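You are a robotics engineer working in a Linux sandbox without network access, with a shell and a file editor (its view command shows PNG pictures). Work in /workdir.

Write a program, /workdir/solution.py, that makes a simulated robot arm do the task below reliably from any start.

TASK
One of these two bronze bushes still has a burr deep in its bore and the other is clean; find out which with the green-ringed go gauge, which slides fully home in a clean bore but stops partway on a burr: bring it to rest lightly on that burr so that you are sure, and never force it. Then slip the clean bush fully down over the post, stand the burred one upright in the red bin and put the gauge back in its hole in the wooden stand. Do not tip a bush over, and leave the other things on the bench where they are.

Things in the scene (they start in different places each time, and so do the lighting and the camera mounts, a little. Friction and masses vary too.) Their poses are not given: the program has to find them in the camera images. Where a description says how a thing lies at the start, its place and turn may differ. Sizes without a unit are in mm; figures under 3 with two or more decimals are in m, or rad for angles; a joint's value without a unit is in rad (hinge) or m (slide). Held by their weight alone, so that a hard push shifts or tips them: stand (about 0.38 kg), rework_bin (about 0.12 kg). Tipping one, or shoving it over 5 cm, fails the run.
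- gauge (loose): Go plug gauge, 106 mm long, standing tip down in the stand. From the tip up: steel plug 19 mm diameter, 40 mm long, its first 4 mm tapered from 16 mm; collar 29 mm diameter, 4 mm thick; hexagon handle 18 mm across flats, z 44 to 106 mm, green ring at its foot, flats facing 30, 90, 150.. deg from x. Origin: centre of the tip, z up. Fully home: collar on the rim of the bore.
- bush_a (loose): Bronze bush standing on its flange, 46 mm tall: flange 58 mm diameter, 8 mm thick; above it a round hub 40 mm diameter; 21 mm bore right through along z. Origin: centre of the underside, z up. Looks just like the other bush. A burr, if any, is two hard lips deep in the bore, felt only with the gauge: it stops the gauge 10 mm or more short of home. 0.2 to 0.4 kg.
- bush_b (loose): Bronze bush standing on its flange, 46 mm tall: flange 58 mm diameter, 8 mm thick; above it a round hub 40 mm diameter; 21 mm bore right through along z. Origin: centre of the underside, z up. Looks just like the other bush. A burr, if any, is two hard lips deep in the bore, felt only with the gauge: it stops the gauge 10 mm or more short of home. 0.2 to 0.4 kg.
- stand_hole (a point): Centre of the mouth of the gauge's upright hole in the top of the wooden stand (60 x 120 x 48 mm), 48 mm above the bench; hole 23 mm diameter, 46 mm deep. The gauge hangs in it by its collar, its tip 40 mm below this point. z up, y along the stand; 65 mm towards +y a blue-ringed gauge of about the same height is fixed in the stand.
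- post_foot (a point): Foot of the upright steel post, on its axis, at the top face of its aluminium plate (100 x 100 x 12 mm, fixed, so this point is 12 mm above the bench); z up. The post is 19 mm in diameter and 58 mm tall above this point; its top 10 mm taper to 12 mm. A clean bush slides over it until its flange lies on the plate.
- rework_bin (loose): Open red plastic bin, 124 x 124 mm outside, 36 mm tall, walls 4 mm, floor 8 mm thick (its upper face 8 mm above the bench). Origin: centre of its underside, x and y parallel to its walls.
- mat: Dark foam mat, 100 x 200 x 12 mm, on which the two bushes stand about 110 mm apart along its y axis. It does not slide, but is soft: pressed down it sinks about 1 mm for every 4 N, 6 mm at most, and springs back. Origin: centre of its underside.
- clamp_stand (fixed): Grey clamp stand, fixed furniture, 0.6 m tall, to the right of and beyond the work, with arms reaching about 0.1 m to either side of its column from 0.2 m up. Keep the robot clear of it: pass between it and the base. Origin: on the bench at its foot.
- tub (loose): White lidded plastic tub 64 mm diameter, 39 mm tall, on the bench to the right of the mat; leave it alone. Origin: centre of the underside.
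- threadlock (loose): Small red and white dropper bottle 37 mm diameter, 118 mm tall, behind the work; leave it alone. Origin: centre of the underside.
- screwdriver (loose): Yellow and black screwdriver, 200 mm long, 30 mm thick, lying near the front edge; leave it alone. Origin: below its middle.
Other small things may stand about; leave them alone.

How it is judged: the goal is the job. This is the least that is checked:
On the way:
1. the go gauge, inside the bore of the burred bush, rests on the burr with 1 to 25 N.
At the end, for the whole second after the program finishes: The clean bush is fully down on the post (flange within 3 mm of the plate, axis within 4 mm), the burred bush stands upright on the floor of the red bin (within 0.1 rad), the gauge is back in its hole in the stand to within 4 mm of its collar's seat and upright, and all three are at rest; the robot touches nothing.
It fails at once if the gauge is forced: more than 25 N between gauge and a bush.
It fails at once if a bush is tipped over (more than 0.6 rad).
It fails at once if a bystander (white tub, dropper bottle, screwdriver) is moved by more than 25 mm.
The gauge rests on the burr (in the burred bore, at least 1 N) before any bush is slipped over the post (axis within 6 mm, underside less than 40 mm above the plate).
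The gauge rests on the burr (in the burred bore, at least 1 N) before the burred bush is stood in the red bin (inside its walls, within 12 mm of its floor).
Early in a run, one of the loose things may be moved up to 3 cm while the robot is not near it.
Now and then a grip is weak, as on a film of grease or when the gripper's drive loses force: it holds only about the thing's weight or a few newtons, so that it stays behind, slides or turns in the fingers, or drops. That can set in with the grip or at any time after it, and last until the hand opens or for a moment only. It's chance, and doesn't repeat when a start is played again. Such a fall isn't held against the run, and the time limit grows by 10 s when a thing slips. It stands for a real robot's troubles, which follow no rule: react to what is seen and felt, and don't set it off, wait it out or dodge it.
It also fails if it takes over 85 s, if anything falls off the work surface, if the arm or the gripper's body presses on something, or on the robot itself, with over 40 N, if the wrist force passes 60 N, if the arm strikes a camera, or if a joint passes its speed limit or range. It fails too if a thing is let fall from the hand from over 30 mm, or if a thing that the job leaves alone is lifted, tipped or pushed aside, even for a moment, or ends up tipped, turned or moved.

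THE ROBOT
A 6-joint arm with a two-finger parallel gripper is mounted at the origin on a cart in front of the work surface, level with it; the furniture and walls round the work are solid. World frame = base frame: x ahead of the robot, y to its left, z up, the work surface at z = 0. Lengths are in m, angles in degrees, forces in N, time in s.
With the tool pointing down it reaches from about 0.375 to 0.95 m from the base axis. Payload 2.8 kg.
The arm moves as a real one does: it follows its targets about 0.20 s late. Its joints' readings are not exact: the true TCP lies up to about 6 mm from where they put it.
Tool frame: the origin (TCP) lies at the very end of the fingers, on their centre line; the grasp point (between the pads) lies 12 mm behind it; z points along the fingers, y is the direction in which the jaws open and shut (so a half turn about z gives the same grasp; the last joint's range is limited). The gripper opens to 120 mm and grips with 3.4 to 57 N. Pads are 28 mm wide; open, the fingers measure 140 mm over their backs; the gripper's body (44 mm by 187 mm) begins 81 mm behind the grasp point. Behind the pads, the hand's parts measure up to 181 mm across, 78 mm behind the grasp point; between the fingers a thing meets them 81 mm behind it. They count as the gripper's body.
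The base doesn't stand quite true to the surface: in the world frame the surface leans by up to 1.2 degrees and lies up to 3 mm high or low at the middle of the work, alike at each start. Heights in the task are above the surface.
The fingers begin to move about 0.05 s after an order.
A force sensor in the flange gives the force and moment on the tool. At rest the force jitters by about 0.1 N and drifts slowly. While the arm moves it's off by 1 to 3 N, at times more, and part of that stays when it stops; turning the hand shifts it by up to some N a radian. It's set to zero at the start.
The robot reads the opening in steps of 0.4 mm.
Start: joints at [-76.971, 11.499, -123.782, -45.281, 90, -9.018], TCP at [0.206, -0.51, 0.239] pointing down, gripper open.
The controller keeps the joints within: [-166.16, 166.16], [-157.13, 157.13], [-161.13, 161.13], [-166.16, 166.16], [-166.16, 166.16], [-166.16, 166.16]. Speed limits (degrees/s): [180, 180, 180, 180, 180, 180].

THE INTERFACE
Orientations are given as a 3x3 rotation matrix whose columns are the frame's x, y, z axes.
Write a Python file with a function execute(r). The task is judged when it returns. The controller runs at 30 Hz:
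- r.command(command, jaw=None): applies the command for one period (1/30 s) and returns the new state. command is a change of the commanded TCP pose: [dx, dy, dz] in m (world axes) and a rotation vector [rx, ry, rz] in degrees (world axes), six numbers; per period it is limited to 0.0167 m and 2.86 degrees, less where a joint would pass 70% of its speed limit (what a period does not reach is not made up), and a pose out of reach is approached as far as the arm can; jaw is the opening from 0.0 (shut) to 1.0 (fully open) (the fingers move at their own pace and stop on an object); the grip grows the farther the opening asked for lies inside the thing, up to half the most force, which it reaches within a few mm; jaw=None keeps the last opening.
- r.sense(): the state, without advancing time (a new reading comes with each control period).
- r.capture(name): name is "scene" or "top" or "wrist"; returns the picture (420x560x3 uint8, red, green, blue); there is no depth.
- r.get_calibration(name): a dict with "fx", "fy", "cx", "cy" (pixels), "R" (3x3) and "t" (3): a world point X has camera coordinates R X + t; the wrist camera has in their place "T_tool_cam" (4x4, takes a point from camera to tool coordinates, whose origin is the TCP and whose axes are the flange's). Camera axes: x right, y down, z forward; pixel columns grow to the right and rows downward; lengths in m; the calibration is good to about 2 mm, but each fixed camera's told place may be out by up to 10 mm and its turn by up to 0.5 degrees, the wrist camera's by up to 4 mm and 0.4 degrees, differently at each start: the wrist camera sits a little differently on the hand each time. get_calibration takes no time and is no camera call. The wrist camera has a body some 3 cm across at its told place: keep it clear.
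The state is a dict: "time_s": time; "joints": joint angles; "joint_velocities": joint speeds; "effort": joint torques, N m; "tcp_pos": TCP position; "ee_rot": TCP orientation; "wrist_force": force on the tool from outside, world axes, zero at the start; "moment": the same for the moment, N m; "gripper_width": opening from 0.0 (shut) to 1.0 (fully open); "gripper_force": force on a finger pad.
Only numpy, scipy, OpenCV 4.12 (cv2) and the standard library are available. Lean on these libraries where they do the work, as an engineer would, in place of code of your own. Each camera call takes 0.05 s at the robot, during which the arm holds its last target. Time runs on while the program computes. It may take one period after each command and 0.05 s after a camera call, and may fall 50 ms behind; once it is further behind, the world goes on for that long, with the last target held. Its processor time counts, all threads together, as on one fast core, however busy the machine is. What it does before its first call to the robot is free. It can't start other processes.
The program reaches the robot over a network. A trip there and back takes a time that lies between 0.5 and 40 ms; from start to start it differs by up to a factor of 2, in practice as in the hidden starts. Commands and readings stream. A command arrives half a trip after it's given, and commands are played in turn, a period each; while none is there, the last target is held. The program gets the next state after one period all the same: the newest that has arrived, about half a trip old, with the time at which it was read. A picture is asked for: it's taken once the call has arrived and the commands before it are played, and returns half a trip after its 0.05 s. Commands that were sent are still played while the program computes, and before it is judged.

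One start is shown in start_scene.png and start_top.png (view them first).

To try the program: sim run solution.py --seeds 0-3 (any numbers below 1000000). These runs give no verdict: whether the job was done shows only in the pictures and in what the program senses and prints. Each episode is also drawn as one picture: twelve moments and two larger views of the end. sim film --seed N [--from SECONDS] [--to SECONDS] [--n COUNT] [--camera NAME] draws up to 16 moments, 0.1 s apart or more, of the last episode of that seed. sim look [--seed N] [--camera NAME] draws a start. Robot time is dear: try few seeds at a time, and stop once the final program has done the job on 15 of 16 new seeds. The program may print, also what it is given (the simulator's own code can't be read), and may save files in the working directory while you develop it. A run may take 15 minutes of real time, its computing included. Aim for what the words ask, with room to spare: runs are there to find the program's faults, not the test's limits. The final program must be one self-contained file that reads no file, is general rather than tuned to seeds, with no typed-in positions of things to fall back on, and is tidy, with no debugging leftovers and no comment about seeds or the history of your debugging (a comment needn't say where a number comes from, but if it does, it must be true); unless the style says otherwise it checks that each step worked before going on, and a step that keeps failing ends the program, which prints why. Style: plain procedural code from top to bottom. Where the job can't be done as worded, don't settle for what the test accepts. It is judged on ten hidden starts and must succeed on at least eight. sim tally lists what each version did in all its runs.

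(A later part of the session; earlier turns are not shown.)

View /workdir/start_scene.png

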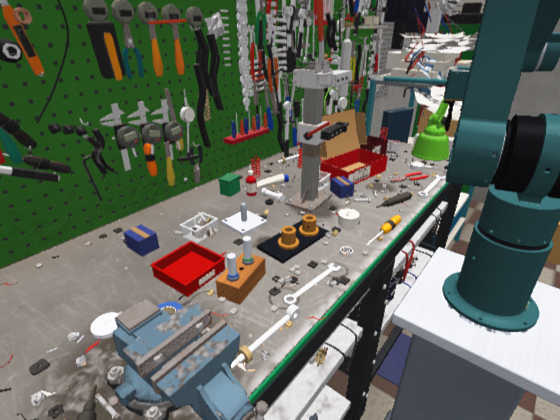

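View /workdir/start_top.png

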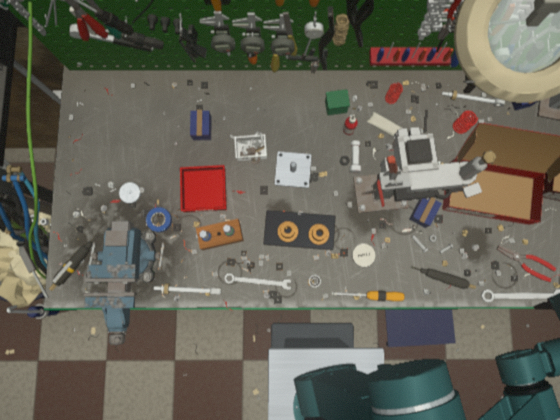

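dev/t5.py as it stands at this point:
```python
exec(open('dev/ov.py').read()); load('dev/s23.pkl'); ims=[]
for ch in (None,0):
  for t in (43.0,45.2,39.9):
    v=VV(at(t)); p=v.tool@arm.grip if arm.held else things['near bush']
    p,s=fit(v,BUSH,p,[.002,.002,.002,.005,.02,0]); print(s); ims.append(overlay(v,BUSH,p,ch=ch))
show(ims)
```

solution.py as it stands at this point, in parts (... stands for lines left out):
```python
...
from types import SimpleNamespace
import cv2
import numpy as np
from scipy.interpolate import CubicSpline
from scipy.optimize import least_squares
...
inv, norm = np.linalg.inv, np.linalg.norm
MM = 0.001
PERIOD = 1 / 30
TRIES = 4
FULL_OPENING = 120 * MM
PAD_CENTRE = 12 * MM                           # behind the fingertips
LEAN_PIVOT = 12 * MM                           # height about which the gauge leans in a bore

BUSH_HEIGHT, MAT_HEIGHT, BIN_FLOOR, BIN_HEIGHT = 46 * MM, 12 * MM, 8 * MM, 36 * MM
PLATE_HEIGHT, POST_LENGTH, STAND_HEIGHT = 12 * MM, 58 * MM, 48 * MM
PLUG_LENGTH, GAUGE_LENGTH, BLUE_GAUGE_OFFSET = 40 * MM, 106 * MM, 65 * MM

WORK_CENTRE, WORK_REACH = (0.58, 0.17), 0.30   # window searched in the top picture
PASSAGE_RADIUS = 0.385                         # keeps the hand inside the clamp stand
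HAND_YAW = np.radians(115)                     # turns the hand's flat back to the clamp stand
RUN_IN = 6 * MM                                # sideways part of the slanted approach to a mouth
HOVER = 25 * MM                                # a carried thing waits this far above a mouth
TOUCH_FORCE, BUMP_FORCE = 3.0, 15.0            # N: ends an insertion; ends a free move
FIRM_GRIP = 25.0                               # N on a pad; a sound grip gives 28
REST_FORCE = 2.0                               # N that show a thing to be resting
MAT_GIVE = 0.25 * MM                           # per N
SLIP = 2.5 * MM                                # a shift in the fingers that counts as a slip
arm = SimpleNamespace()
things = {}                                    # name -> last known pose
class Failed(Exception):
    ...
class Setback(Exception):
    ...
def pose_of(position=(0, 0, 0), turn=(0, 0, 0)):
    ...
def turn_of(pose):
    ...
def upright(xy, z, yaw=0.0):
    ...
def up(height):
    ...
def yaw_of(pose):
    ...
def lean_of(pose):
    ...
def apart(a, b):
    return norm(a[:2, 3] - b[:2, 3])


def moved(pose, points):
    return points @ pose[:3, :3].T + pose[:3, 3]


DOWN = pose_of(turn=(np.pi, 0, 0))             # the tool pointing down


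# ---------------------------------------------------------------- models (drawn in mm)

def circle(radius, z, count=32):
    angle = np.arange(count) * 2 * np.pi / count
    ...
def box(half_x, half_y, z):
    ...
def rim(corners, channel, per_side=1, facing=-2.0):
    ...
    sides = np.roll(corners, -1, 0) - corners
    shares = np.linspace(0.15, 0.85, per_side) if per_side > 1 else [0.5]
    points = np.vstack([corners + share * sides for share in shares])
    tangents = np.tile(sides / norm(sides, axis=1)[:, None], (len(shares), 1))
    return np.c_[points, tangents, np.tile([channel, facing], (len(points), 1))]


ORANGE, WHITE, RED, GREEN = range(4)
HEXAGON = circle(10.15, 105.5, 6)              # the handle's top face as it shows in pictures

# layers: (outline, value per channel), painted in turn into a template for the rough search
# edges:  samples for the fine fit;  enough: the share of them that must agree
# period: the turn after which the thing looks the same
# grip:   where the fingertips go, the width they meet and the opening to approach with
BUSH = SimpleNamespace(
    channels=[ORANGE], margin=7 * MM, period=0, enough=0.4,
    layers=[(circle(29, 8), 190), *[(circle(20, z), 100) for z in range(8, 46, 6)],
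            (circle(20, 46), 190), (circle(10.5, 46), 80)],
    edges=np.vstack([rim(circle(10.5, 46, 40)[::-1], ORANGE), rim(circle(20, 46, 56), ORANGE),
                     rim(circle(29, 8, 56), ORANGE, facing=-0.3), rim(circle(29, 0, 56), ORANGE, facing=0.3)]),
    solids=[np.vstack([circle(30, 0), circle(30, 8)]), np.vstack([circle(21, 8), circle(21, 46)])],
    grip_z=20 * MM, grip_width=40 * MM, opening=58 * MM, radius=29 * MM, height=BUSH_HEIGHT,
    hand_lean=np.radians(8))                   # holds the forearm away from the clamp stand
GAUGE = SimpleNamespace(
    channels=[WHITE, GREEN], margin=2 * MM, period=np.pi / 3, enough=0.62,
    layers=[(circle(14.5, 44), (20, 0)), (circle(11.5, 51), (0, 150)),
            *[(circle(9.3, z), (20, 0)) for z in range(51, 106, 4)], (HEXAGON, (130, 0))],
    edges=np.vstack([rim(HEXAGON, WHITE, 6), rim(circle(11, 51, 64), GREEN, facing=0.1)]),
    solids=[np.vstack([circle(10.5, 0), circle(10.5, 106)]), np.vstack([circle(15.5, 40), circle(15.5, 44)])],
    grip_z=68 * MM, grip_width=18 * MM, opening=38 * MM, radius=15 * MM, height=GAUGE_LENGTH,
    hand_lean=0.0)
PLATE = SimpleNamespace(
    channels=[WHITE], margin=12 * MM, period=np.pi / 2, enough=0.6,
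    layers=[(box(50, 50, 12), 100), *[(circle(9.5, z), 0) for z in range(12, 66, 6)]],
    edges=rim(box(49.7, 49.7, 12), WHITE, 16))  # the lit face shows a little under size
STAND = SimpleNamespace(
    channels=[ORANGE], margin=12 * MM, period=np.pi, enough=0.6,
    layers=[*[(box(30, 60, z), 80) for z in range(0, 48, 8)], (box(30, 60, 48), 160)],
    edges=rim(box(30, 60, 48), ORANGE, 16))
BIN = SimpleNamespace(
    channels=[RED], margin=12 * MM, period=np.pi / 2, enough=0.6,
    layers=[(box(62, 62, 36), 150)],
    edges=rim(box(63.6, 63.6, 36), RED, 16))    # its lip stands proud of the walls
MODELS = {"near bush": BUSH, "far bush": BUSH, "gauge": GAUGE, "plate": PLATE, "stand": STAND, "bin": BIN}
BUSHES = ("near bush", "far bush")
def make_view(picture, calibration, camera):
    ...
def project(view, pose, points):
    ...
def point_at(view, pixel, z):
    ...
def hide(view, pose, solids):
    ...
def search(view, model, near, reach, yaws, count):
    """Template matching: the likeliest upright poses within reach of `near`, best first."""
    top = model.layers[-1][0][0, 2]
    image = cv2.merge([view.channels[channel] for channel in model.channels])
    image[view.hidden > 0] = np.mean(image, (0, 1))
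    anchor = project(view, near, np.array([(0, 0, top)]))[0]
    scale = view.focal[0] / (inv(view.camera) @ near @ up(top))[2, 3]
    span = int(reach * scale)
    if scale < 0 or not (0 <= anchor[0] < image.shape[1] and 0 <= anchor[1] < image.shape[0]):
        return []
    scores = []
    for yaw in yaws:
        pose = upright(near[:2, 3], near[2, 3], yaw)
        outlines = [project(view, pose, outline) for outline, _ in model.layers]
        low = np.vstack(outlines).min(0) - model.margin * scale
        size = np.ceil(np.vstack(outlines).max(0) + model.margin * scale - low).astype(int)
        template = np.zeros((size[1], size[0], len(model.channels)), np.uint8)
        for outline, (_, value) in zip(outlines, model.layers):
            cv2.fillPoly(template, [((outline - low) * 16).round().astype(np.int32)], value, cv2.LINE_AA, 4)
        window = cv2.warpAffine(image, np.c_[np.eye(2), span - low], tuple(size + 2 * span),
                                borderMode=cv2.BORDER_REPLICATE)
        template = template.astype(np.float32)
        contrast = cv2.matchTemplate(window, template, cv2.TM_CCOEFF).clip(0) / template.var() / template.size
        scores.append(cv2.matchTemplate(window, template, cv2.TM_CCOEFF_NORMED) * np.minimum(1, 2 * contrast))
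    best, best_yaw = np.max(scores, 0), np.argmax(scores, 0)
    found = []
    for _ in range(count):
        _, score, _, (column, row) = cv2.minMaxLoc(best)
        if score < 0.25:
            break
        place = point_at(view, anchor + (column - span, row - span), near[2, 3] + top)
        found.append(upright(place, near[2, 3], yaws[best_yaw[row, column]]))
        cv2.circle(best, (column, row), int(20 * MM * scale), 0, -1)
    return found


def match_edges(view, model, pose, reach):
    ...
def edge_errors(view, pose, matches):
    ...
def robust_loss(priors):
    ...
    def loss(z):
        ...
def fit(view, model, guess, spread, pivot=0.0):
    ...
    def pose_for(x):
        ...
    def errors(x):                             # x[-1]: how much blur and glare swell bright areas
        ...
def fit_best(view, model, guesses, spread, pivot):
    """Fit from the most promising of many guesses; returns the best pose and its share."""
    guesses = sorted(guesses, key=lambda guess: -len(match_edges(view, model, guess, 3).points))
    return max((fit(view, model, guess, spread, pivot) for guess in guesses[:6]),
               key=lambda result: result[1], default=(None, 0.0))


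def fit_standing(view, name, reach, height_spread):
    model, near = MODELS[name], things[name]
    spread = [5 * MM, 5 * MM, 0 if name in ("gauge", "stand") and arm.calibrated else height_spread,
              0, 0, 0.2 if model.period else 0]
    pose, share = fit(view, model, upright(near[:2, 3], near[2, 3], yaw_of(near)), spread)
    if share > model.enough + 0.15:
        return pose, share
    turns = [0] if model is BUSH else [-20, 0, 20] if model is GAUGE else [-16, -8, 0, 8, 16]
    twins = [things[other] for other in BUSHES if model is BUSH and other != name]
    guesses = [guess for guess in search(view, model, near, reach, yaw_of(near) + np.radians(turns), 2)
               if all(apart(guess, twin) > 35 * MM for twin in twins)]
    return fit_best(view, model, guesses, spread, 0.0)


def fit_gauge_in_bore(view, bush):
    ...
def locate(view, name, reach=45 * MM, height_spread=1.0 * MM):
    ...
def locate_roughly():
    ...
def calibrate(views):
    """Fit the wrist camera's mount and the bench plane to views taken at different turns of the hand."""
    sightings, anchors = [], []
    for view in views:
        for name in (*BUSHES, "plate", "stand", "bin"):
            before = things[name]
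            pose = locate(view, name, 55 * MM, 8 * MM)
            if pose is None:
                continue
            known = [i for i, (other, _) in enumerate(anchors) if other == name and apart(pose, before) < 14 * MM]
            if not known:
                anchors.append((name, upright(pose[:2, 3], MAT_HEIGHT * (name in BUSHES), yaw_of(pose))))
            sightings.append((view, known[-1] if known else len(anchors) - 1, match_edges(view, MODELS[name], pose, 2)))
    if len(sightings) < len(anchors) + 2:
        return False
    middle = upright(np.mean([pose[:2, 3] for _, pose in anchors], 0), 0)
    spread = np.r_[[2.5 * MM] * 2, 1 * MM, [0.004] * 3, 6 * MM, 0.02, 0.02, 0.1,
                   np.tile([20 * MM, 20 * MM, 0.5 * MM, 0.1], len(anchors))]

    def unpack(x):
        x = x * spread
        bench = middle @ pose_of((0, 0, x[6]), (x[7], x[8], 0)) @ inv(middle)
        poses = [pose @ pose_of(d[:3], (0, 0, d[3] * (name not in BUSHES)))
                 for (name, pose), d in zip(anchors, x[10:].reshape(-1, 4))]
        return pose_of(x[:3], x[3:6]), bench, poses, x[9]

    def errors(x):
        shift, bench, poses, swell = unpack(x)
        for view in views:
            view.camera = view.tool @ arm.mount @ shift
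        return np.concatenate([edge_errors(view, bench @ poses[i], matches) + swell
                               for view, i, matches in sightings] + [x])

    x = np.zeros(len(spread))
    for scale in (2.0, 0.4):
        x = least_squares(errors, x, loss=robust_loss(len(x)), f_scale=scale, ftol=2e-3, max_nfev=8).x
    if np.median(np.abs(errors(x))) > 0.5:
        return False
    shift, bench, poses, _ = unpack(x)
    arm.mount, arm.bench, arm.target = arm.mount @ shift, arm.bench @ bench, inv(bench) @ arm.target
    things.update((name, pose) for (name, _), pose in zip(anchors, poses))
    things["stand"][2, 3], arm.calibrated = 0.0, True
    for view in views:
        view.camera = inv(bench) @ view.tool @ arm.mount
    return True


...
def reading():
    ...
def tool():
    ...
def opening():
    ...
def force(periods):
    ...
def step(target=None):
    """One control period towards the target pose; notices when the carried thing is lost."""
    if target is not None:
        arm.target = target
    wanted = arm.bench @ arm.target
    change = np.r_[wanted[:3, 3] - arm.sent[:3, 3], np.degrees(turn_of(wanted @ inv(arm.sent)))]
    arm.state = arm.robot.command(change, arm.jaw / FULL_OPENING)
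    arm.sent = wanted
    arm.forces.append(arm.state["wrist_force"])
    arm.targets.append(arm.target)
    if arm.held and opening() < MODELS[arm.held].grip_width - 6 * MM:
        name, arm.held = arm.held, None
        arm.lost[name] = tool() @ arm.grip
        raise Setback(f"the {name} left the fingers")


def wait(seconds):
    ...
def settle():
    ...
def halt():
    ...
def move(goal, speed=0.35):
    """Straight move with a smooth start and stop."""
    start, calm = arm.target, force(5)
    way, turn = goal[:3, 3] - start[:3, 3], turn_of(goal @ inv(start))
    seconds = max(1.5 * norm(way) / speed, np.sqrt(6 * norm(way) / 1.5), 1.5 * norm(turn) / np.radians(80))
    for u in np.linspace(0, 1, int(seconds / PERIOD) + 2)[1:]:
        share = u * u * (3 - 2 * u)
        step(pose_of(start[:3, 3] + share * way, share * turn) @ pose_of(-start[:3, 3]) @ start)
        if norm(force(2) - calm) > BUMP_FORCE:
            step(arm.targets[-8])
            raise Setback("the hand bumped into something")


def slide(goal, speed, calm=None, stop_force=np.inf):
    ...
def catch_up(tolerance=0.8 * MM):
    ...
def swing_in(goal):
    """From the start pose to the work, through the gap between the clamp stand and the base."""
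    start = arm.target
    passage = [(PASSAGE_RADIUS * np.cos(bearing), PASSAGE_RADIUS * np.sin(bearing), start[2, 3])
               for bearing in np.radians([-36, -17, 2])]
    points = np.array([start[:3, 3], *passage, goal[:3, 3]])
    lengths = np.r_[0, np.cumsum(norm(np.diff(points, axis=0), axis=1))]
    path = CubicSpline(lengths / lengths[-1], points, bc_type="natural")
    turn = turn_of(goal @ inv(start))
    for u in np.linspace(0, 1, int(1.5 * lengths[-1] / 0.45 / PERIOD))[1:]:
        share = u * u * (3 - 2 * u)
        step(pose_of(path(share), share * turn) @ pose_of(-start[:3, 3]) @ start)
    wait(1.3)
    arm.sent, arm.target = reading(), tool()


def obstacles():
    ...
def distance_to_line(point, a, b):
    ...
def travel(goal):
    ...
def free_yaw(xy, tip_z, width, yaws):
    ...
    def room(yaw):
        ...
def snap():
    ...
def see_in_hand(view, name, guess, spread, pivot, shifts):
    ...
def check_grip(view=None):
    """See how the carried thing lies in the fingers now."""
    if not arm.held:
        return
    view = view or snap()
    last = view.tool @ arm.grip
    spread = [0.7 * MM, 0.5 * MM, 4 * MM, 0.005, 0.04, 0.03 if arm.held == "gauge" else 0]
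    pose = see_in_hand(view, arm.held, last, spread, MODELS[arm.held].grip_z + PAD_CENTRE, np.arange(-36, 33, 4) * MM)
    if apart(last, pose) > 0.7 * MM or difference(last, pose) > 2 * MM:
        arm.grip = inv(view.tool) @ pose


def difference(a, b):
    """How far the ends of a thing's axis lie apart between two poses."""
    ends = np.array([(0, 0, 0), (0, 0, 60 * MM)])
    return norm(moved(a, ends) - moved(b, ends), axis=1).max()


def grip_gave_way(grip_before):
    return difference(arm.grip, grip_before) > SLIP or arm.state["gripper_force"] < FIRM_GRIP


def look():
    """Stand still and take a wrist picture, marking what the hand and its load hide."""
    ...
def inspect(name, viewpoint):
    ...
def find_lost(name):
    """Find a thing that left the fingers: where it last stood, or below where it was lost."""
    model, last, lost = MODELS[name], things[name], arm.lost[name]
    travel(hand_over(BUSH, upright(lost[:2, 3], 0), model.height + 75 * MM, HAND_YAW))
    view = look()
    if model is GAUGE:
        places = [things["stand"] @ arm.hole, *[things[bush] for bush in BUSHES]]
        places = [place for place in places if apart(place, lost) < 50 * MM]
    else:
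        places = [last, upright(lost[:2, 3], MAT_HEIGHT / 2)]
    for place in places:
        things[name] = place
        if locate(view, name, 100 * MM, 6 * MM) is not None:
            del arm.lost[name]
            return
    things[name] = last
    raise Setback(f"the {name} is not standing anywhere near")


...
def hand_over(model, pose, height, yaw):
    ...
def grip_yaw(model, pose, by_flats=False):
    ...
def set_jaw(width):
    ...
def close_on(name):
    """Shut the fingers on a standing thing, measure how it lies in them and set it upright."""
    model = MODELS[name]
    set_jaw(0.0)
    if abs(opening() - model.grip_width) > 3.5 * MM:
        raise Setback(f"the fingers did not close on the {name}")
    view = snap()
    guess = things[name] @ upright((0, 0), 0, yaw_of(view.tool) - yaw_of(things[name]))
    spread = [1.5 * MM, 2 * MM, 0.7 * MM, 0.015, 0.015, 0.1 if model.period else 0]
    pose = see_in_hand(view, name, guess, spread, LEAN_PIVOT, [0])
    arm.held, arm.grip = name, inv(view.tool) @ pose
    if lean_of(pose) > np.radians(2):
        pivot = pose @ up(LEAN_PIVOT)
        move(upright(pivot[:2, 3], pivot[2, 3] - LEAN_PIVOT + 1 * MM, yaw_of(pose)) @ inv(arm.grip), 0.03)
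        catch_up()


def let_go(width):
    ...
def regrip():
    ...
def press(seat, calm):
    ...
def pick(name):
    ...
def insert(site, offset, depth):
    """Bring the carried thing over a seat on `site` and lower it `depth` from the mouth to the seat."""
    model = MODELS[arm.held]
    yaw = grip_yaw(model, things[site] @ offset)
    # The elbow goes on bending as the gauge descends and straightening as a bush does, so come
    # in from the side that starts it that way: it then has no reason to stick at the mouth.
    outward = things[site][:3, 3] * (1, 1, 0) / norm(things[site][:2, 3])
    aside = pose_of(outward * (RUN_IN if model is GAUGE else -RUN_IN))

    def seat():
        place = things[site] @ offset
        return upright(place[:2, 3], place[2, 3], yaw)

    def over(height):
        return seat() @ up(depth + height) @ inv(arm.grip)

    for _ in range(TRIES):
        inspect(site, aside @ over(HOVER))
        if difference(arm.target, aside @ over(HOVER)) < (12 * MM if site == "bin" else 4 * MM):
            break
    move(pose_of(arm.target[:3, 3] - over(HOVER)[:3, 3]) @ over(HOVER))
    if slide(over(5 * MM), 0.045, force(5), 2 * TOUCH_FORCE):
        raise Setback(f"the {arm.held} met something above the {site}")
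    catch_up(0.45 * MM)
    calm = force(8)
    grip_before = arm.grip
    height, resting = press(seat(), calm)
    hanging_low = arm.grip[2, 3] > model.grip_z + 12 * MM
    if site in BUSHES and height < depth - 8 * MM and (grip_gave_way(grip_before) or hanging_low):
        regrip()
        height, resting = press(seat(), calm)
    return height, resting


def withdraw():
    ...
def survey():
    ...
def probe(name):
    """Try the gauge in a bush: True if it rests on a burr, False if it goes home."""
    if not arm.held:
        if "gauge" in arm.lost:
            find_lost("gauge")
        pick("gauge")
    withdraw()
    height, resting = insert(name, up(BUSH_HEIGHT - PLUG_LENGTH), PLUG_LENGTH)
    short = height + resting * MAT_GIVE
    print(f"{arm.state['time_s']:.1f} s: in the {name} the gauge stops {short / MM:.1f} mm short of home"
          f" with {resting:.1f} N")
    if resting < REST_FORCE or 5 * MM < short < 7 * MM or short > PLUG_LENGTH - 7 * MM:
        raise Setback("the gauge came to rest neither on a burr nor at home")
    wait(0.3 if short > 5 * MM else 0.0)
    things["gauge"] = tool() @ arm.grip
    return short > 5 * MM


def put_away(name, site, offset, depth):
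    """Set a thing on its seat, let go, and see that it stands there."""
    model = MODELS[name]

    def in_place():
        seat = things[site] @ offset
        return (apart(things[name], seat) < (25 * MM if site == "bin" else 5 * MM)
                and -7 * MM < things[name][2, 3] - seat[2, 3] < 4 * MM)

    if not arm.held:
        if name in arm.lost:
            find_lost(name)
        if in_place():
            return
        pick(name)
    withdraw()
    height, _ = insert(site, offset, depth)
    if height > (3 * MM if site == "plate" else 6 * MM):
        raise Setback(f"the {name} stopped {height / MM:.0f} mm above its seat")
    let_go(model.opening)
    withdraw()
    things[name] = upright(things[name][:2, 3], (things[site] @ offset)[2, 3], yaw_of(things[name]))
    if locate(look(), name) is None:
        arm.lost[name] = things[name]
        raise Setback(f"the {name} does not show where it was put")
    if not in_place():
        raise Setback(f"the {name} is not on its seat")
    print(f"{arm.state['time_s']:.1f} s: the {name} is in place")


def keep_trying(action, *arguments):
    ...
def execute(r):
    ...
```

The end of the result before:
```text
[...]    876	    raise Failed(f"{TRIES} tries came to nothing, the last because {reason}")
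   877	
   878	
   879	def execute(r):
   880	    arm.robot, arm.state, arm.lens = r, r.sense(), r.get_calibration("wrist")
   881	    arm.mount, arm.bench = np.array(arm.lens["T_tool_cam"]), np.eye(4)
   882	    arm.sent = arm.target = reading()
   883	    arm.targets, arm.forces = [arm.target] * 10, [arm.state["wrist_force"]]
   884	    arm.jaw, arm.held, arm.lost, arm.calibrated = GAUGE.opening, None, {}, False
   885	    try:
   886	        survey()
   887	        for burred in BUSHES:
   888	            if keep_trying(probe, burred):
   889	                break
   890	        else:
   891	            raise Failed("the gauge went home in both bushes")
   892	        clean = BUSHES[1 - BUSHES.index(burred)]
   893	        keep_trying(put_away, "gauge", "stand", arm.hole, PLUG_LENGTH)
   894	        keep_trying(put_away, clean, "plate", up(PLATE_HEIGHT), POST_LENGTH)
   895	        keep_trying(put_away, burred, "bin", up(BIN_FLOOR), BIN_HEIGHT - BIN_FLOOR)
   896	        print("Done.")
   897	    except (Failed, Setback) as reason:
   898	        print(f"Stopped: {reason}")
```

```bash
cd /workdir; python3 - <<'E'
exec(open('/workdir/dev/ed.py').read())
cut("    change = np.r_[wanted","    arm.forces.append",'''    way, turn = wanted[:3, 3] - arm.sent[:3, 3], turn_of(wanted @ inv(arm.sent))
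    excess = max(1.0, norm(way) / MAX_STEP, norm(turn) / MAX_TURN)
    arm.state = arm.robot.command(np.r_[way, np.degrees(turn)] / excess, arm.jaw / FULL_OPENING)
    arm.sent = nudged(arm.sent, way / excess, turn / excess)
''')
rep("TRIES = 4\n","MAX_STEP, MAX_TURN = 16 * MM, np.radians(2.8)  # per period\nTRIES = 4\n")
rep('''DOWN = pose_of(''','''def nudged(pose, way, turn):
    """The pose shifted, and turned about its own origin, in world axes."""
    return pose_of(pose[:3, 3] + way, turn) @ pose_of(-pose[:3, 3]) @ pose


def difference(a, b):
    """How far the ends of a thing's axis lie apart between two poses."""
    ends = np.array([(0, 0, 0), (0, 0, 60 * MM)])
    return norm(moved(a, ends) - moved(b, ends), axis=1).max()


DOWN = pose_of(''')
i=s.rindex("def difference"); s=s[:i]+s[s.index("def grip_gave_way"):]
rep("step(pose_of(start[:3, 3] + share * way, share * turn) @ pose_of(-start[:3, 3]) @ start)","step(nudged(start, share * way, share * turn))")
rep("step(pose_of(path(share), share * turn) @ pose_of(-start[:3, 3]) @ start)","step(nudged(start, path(share) - start[:3, 3], share * turn))")
rep("np.radians(80))","np.radians(75))")
rep("    wait(1.3)\n","    wait(1.3)                                  # at rest the readings give the controller's target\n")
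rep("            step(arm.targets[-8])\n","            step(arm.targets[-8])              # back to about where the lagging arm is\n")
rep("(25 * MM if site","(45 * MM if site")
cut("    spread = [5 * MM, 5 * MM, 0 if name","    if share > model.enough + 0.15",'''    if name in ("gauge", "stand") and arm.calibrated:
        height_spread = 0.0
    lean = 0.15 if model is BUSH and name in arm.lost or lean_of(near) > np.radians(4) else 0.0
    spread = [5 * MM, 5 * MM, height_spread, lean, lean, 0.2 if model.period else 0]
    start = near if lean else upright(near[:2, 3], near[2, 3], yaw_of(near))
    pose, share = fit(view, model, start, spread, model.layers[-1][0][0, 2])
''')
rep("    return fit_best(view, model, guesses, spread, 0.0)","    return fit_best(view, model, guesses, spread, top_of(model))")
rep("model.layers[-1][0][0, 2]","top_of(model)")
rep('''ORANGE, WHITE, RED, GREEN =''','''def top_of(model):
    return model.layers[-1][0][0, 2]


ORANGE, WHITE, RED, GREEN =''')
rep('''def fit_standing(view, name, reach, height_spread):
''','''def fit_standing(view, name, reach, height_spread):
    """A thing on its foot: upright, unless it is a bush that was dropped or was last seen leaning."""
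''')
rep("    if lean_of(pose) > np.radians(2):","    if model is GAUGE and lean_of(pose) > np.radians(2):")
rep("measure how it lies in them and set it upright.","measure how it lies in them and right a leaning gauge.")
cut("    if resting < REST_FORCE or 5 * MM","def put_away",'''    things["gauge"] = tool() @ arm.grip
    if short < 5 * MM:
        return False
    if resting < REST_FORCE or not 7 * MM < short < PLUG_LENGTH - 7 * MM:
        raise Setback("the gauge came to rest neither on a burr nor at home")
    wait(0.3)
    return True


''')
rep("# keeps the hand inside the clamp stand","# takes the hand between clamp stand and base")
rep("# grip:   where the fingertips go, the width they meet and the opening to approach with","# solids: convex parts that hide the bench while the thing is carried\n# grip_z, grip_width, opening: where the fingertips go, what they meet and how wide they come")
rep('''    """Find a thing that left the fingers: where it last stood, or below where it was lost."""''','''    """Find a thing that left the fingers: a bush on its flange, or the gauge in a bore or its hole."""''')
rep('''    """Bring the carried thing over a seat on `site` and lower it `depth` from the mouth to the seat."""''','''    """Lower the carried thing onto the seat at `offset` on `site`, which lies `depth` below a mouth.

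    Returns how far above the seat it came to rest, and with what force.
    """''')
rep('''    spread = np.r_[[2.5 * MM] * 2,''','''    # Unknowns: the mount's shift and turn, the bench's height and lean, swell, then each thing's place and yaw.
    spread = np.r_[[2.5 * MM] * 2,''')
rep("    sightings, anchors = [], []\n","    sightings, anchors = [], []                # a thing moved between two views gets a new anchor\n")
rep('''            sightings.append((view, known[-1] if known else len(anchors) - 1, match_edges(view, MODELS[name], pose, 2)))''','''            anchor = known[-1] if known else len(anchors) - 1
            sightings.append((view, anchor, match_edges(view, MODELS[name], pose, 2)))''')
rep('''    pose = see_in_hand(view, arm.held, last, spread, MODELS[arm.held].grip_z + PAD_CENTRE, np.arange(-36, 33, 4) * MM)''','''    pads = MODELS[arm.held].grip_z + PAD_CENTRE
    pose = see_in_hand(view, arm.held, last, spread, pads, np.arange(-36, 33, 4) * MM)''')
save()
E
cat > dev/t8.py <<'E'
exec(open('dev/ov.py').read()); load('dev/s23.pkl'); arm.calibrated=True; arm.lost={'near bush':1}
for ax in ((0,0,0),(.22,0,0),(0,.22,0),(-.22,0,0),(0,-.22,0)):
    v=VV(at(43.0)); b=things['near bush']; T=b@pose_of((0,0,-.005),ax)@inv(b); v.camera=T@v.camera; truth=T@b
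    things['near bush']=upright(b[:2,3]+(.015,-.01),.006); p=locate(v,'near bush',.1,.006)
    print(ax,None if p is None else ((p-truth)[:3,3]*1e3,np.degrees((p-truth)[:2,2])))
E
python3 dev/t8.py; awk 'length>120' solution.py; python3 -m pyflakes solution.py 2>&1 | head; sim run solution.py --seeds 100-107 | grep -v drawn
```

```text
(0, 0, 0) (array([-0.03, -0.45, -0.68]), array([-0.3 ,  0.79]))
(0.22, 0, 0) (array([-0.04, -0.31, -0.9 ]), array([-0.2 ,  0.88]))
(0, 0.22, 0) (array([-0.18, -0.44, -0.66]), array([-0.29,  0.78]))
(-0.22, 0, 0) (array([-0.02, -0.59, -0.6 ]), array([-0.3 ,  0.74]))
(0, -0.22, 0) (array([ 0.13, -0.48, -0.77]), array([-0.23,  0.77]))
seed 100: ran (60.36 s, 0.42 s of it while the program computed)
  peaks (forces smoothed over 0.04 s; joint_speed as a share of its limit): {'wrist_N': 17.64, 'joint_speed': 0.41}
  printed:
    20.7 s: in the near bush the gauge stops 0.2 mm short of home with 5.4 N
    26.2 s: in the far bush the gauge stops 18.6 mm short of home with 6.7 N
    35.3 s: the gauge is in place
    48.0 s: the near bush is in place
    59.0 s: the far bush is in place
    Done.
seed 101: ran (53.47 s, 0.3 s of it while the program computed)
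  peaks (forces smoothed over 0.04 s; joint_speed as a share of its limit): {'wrist_N': 9.6, 'joint_speed': 0.4}
  printed:
    18.9 s: in the near bush the gauge stops 18.6 mm short of home with 6.6 N
    27.9 s: the gauge is in place
    40.9 s: the far bush is in place
    52.2 s: the near bush is in place
    Done.
seed 102: ran (55.39 s, 0.44 s of it while the program computed)
  peaks (forces smoothed over 0.04 s; joint_speed as a share of its limit): {'wrist_N': 12.15, 'joint_speed': 0.4}
  printed:
    19.6 s: in the near bush the gauge stops 18.0 mm short of home with 6.8 N
    28.6 s: the gauge is in place
    42.5 s: the far bush is in place
    54.1 s: the near bush is in place
    Done.
seed 103: ran (59.86 s, 0.42 s of it while the program computed)
  peaks (forces smoothed over 0.04 s; joint_speed as a share of its limit): {'wrist_N': 9.23, 'joint_speed': 0.4}
  printed:
    19.4 s: in the near bush the gauge stops 0.8 mm short of home with 6.5 N
    25.0 s: in the far bush the gauge stops 18.3 mm short of home with 7.8 N
    34.3 s: the gauge is in place
    47.1 s: the near bush is in place
    58.5 s: the far bush is in place
    Done.
seed 104: ran (60.51 s, 0.47 s of it while the program computed)
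  peaks (forces smoothed over 0.04 s; joint_speed as a share of its limit): {'wrist_N': 7.68, 'joint_speed': 0.4}
  printed:
    19.6 s: in the near bush the gauge stops 0.1 mm short of home with 7.0 N
    25.2 s: in the far bush the gauge stops 18.4 mm short of home with 8.1 N
    34.3 s: the gauge is in place
    48.3 s: the near bush is in place
    59.2 s: the far bush is in place
    Done.
seed 105: ran (53.23 s, 0.41 s of it while the program computed)
  peaks (forces smoothed over 0.04 s; joint_speed as a share of its limit): {'wrist_N': 8.18, 'joint_speed': 0.49}
  printed:
    19.1 s: in the near bush the gauge stops 18.2 mm short of home with 6.6 N
    28.0 s: the gauge is in place
    41.0 s: the far bush is in place
    51.9 s: the near bush is in place
    Done.
seed 106: ran (65.28 s, 0.29 s of it while the program computed)
  peaks (forces smoothed over 0.04 s; joint_speed as a share of its limit): {'wrist_N': 9.24, 'joint_speed': 0.4}
  printed:
    19.5 s: in the near bush the gauge stops 0.4 mm short of home with 5.8 N
    25.0 s: in the far bush the gauge stops 18.8 mm short of home with 7.4 N
    34.2 s: the gauge is in place
    47.1 s: the near bush is in place
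    51.4 s: the far bush left the fingers
    64.0 s: the far bush is in place
    Done.
seed 107: ran (52.85 s, 0.31 s of it while the program computed)
  peaks (forces smoothed over 0.04 s; joint_speed as a share of its limit): {'wrist_N': 8.05, 'joint_speed': 0.4}
  printed:
    18.9 s: in the near bush the gauge stops 18.6 mm short of home with 6.6 N
    27.9 s: the gauge is in place
    40.9 s: the far bush is in place
    51.5 s: the near bush is in place
    Done.
8 run
```

```bash
cd /workdir; sim film --seed 106 --from 50 --to 53 --n 9 --camera scene; sim run solution.py --seeds 108-115 | grep -v drawn
```

```text
picture: /workdir/pics/part_2_106.png
seed 108: ran (53.26 s, 0.33 s of it while the program computed)
  peaks (forces smoothed over 0.04 s; joint_speed as a share of its limit): {'wrist_N': 10.19, 'joint_speed': 0.41}
  printed:
    19.2 s: in the near bush the gauge stops 18.5 mm short of home with 7.9 N
    28.2 s: the gauge is in place
    41.3 s: the far bush is in place
    52.0 s: the near bush is in place
    Done.
seed 109: ran (59.95 s, 0.37 s of it while the program computed)
  peaks (forces smoothed over 0.04 s; joint_speed as a share of its limit): {'wrist_N': 8.71, 'joint_speed': 0.55}
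  printed:
    19.6 s: in the near bush the gauge stops 0.6 mm short of home with 5.8 N
    25.1 s: in the far bush the gauge stops 18.6 mm short of home with 7.0 N
    34.2 s: the gauge is in place
    47.6 s: the near bush is in place
    58.6 s: the far bush is in place
    Done.
seed 110: ran (63.62 s, 0.53 s of it while the program computed)
  peaks (forces smoothed over 0.04 s; joint_speed as a share of its limit): {'wrist_N': 14.54, 'joint_speed': 0.53}
  printed:
    14.1 s: weak grip on the gauge, gripping again
    22.8 s: in the near bush the gauge stops -0.3 mm short of home with 7.7 N
    28.4 s: in the far bush the gauge stops 17.8 mm short of home with 8.2 N
    37.6 s: the gauge is in place
    50.8 s: the near bush is in place
    62.3 s: the far bush is in place
    Done.
seed 111: ran (60.75 s, 0.38 s of it while the program computed)
  peaks (forces smoothed over 0.04 s; joint_speed as a share of its limit): {'wrist_N': 8.5, 'joint_speed': 0.55}
  printed:
    20.4 s: in the near bush the gauge stops 0.5 mm short of home with 6.2 N
    25.8 s: in the far bush the gauge stops 18.5 mm short of home with 7.4 N
    35.3 s: the gauge is in place
    48.6 s: the near bush is in place
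    59.4 s: the far bush is in place
    Done.
seed 112: ran (60.13 s, 0.39 s of it while the program computed)
  peaks (forces smoothed over 0.04 s; joint_speed as a share of its limit): {'wrist_N': 9.07, 'joint_speed': 0.43}
  printed:
    19.6 s: in the near bush the gauge stops 0.5 mm short of home with 6.5 N
    25.0 s: in the far bush the gauge stops 18.6 mm short of home with 6.7 N
    34.5 s: the gauge is in place
    47.5 s: the near bush is in place
    58.8 s: the far bush is in place
    Done.
seed 113: ran (53.54 s, 0.41 s of it while the program computed)
  peaks (forces smoothed over 0.04 s; joint_speed as a share of its limit): {'wrist_N': 9.22, 'joint_speed': 0.41}
  printed:
    18.7 s: in the near bush the gauge stops 18.1 mm short of home with 6.9 N
    27.8 s: the gauge is in place
    41.2 s: the far bush is in place
    52.2 s: the near bush is in place
    Done.
seed 114: ran (65.49 s, 0.55 s of it while the program computed)
  peaks (forces smoothed over 0.04 s; joint_speed as a share of its limit): {'wrist_N': 14.95, 'joint_speed': 0.4}
  printed:
    14.3 s: weak grip on the gauge, gripping again
    23.1 s: weak grip on the gauge, gripping again
    25.0 s: in the near bush the gauge stops -2.0 mm short of home with 9.7 N
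    30.8 s: in the far bush the gauge stops 16.2 mm short of home with 8.3 N
    40.4 s: the gauge is in place
    53.6 s: the near bush is in place
    64.2 s: the far bush is in place
    Done.
seed 115: ran (59.0 s, 0.34 s of it while the program computed)
  peaks (forces smoothed over 0.04 s; joint_speed as a share of its limit): {'wrist_N': 7.95, 'joint_speed': 0.4}
  printed:
    18.7 s: in the near bush the gauge stops 18.1 mm short of home with 7.0 N
    27.6 s: the gauge is in place
    32.9 s: the far bush left the fingers
    46.5 s: the far bush is in place
    57.7 s: the near bush is in place
    Done.
8 run
```

```bash
cd /workdir; python3 - <<'E'
import cv2,glob,numpy as np
ims=[]
for s in range(100,116):
    im=cv2.imread(glob.glob(f'/workdir/pics/film_*_{s}.png')[0])
    t=cv2.resize(im[530:640,960:1130],(442,286),interpolation=cv2.INTER_CUBIC); cv2.putText(t,str(s),(5,280),0,.7,(0,255,255),2); ims.append(t)
cv2.imwrite('/workdir/dev/m.png',np.vstack([np.hstack(ims[i:i+4]) for i in range(0,16,4)]))
E
sim film --seed 115 --from 31.6 --to 34 --n 9 --camera wrist; sim tally | tail -8; grep -n -i "seed\|debug\|open(" solution.py
```

View /workdir/dev/m.png

View /workdir/pics/part_2_106.png

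View /workdir/pics/part_3_115.png

```text
picture: /workdir/pics/part_3_115.png
version 3, dev/p2.py: 1 runs, on seeds 1; peak wrist force 18 N, highest fall 0 mm, largest shift of a thing to be left alone 0 mm
version 4, dev/run.py: 1 runs, on seeds 2; peak wrist force 12 N, highest fall 0 mm, largest shift of a thing to be left alone 0 mm
version 5, dev/run.py: 4 runs, on seeds 3-6; peak wrist force 40 N, highest fall 0 mm, largest shift of a thing to be left alone 0 mm
version 6, dev/run.py: 2 runs, on seeds 4,23; peak wrist force 9 N, highest fall 0 mm, largest shift of a thing to be left alone 0 mm
version 7, dev/run.py: 8 runs, on seeds 4-11; peak wrist force 12 N, highest fall 0 mm, largest shift of a thing to be left alone 0 mm
version 8, dev/run.py: 1 runs, on seeds 7; peak wrist force 9 N, highest fall 13 mm, largest shift of a thing to be left alone 0 mm
version 9, dev/run.py: 1 runs, on seeds 6; peak wrist force 12 N, highest fall 0 mm, largest shift of a thing to be left alone 0 mm
version 10, solution.py as it stands: 16 runs, on seeds 100-115; peak wrist force 18 N, highest fall 25 mm, largest shift of a thing to be left alone 0 mm
```

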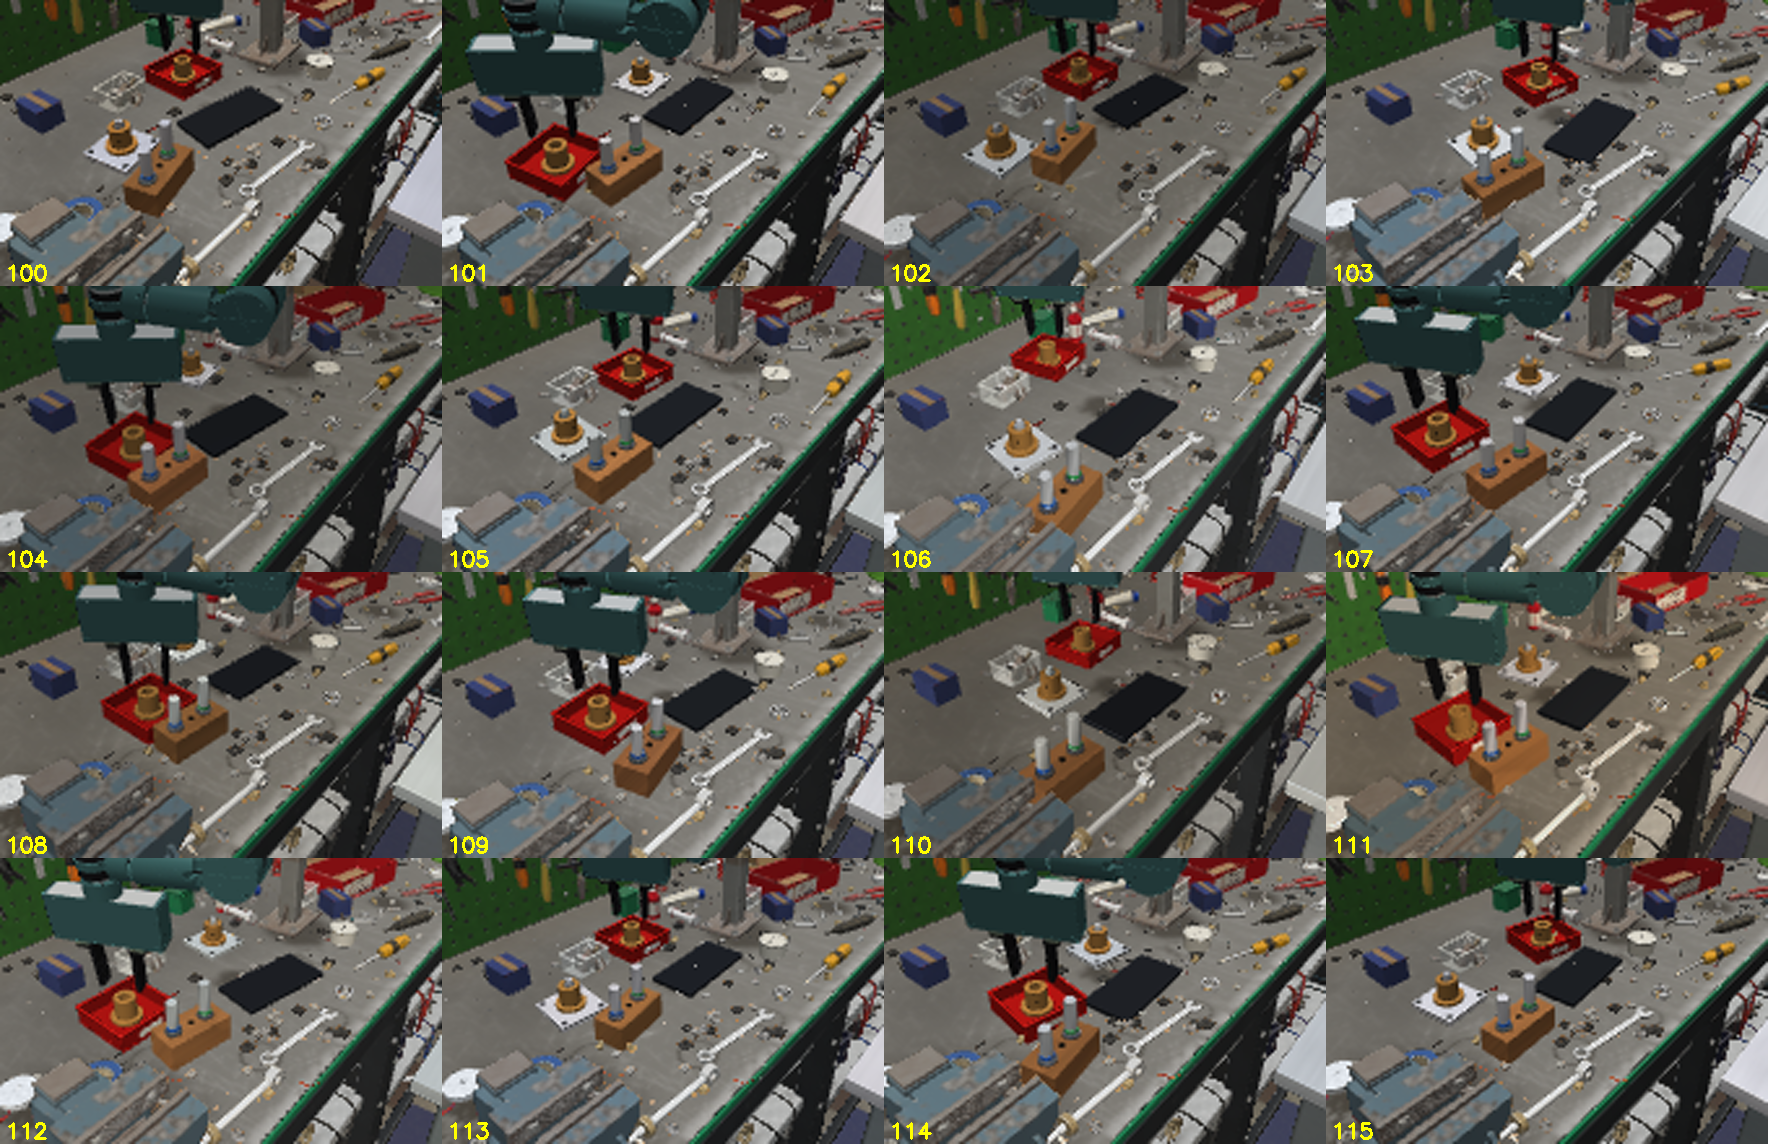

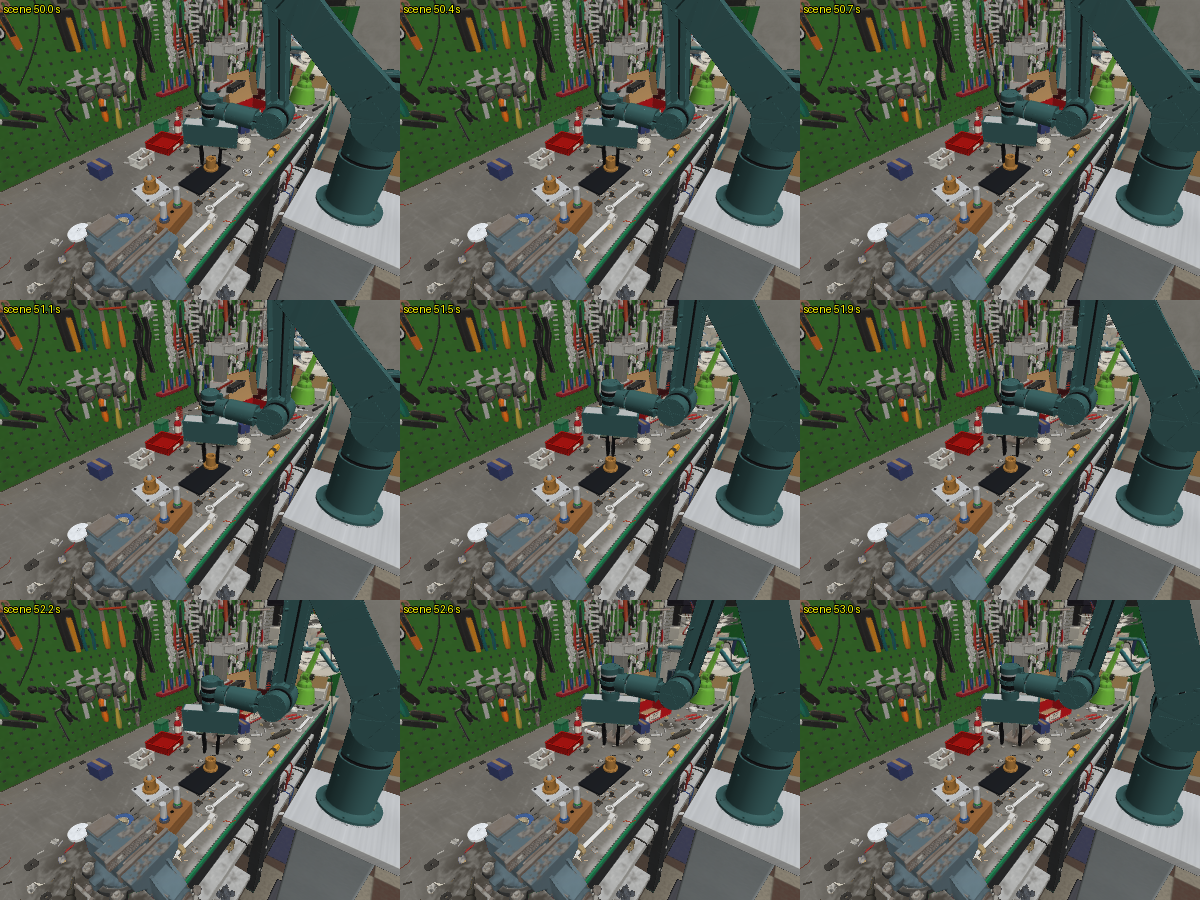

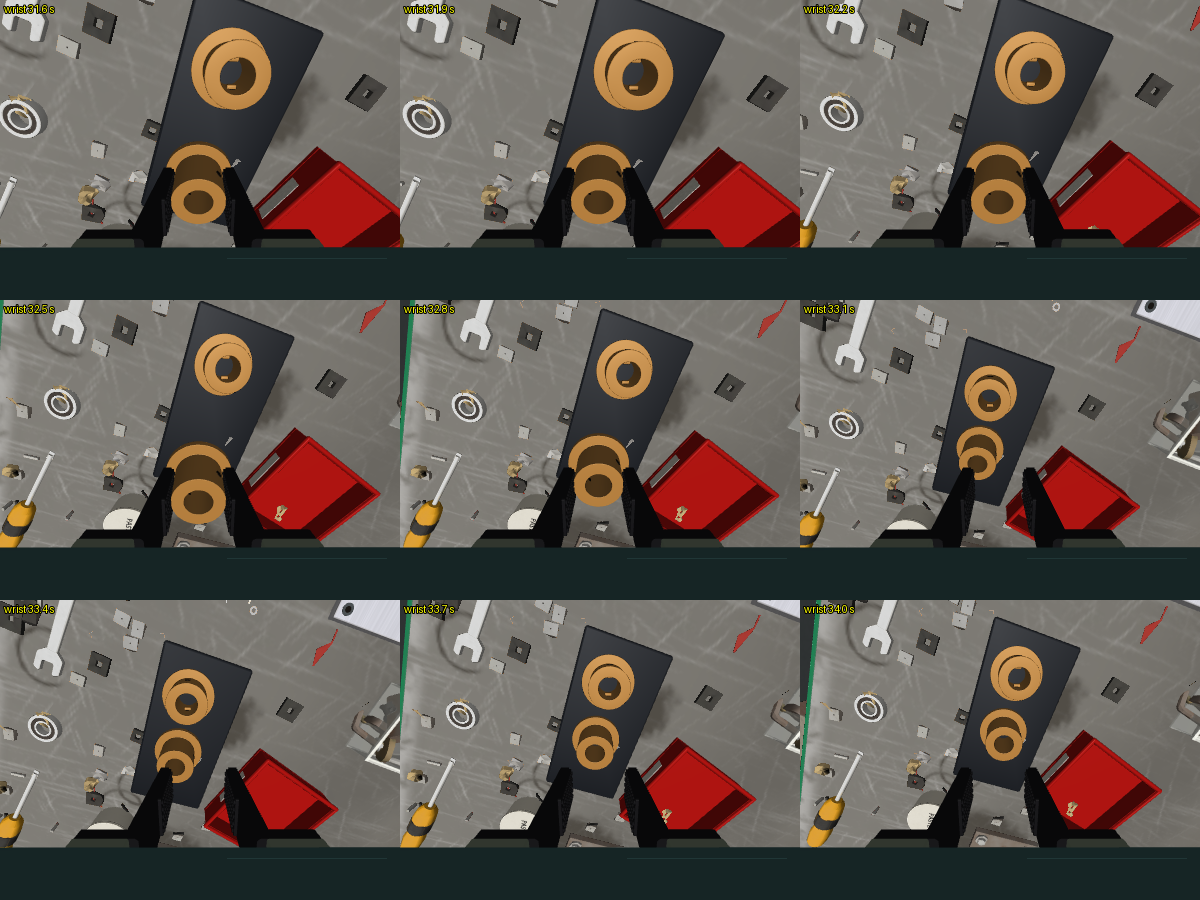

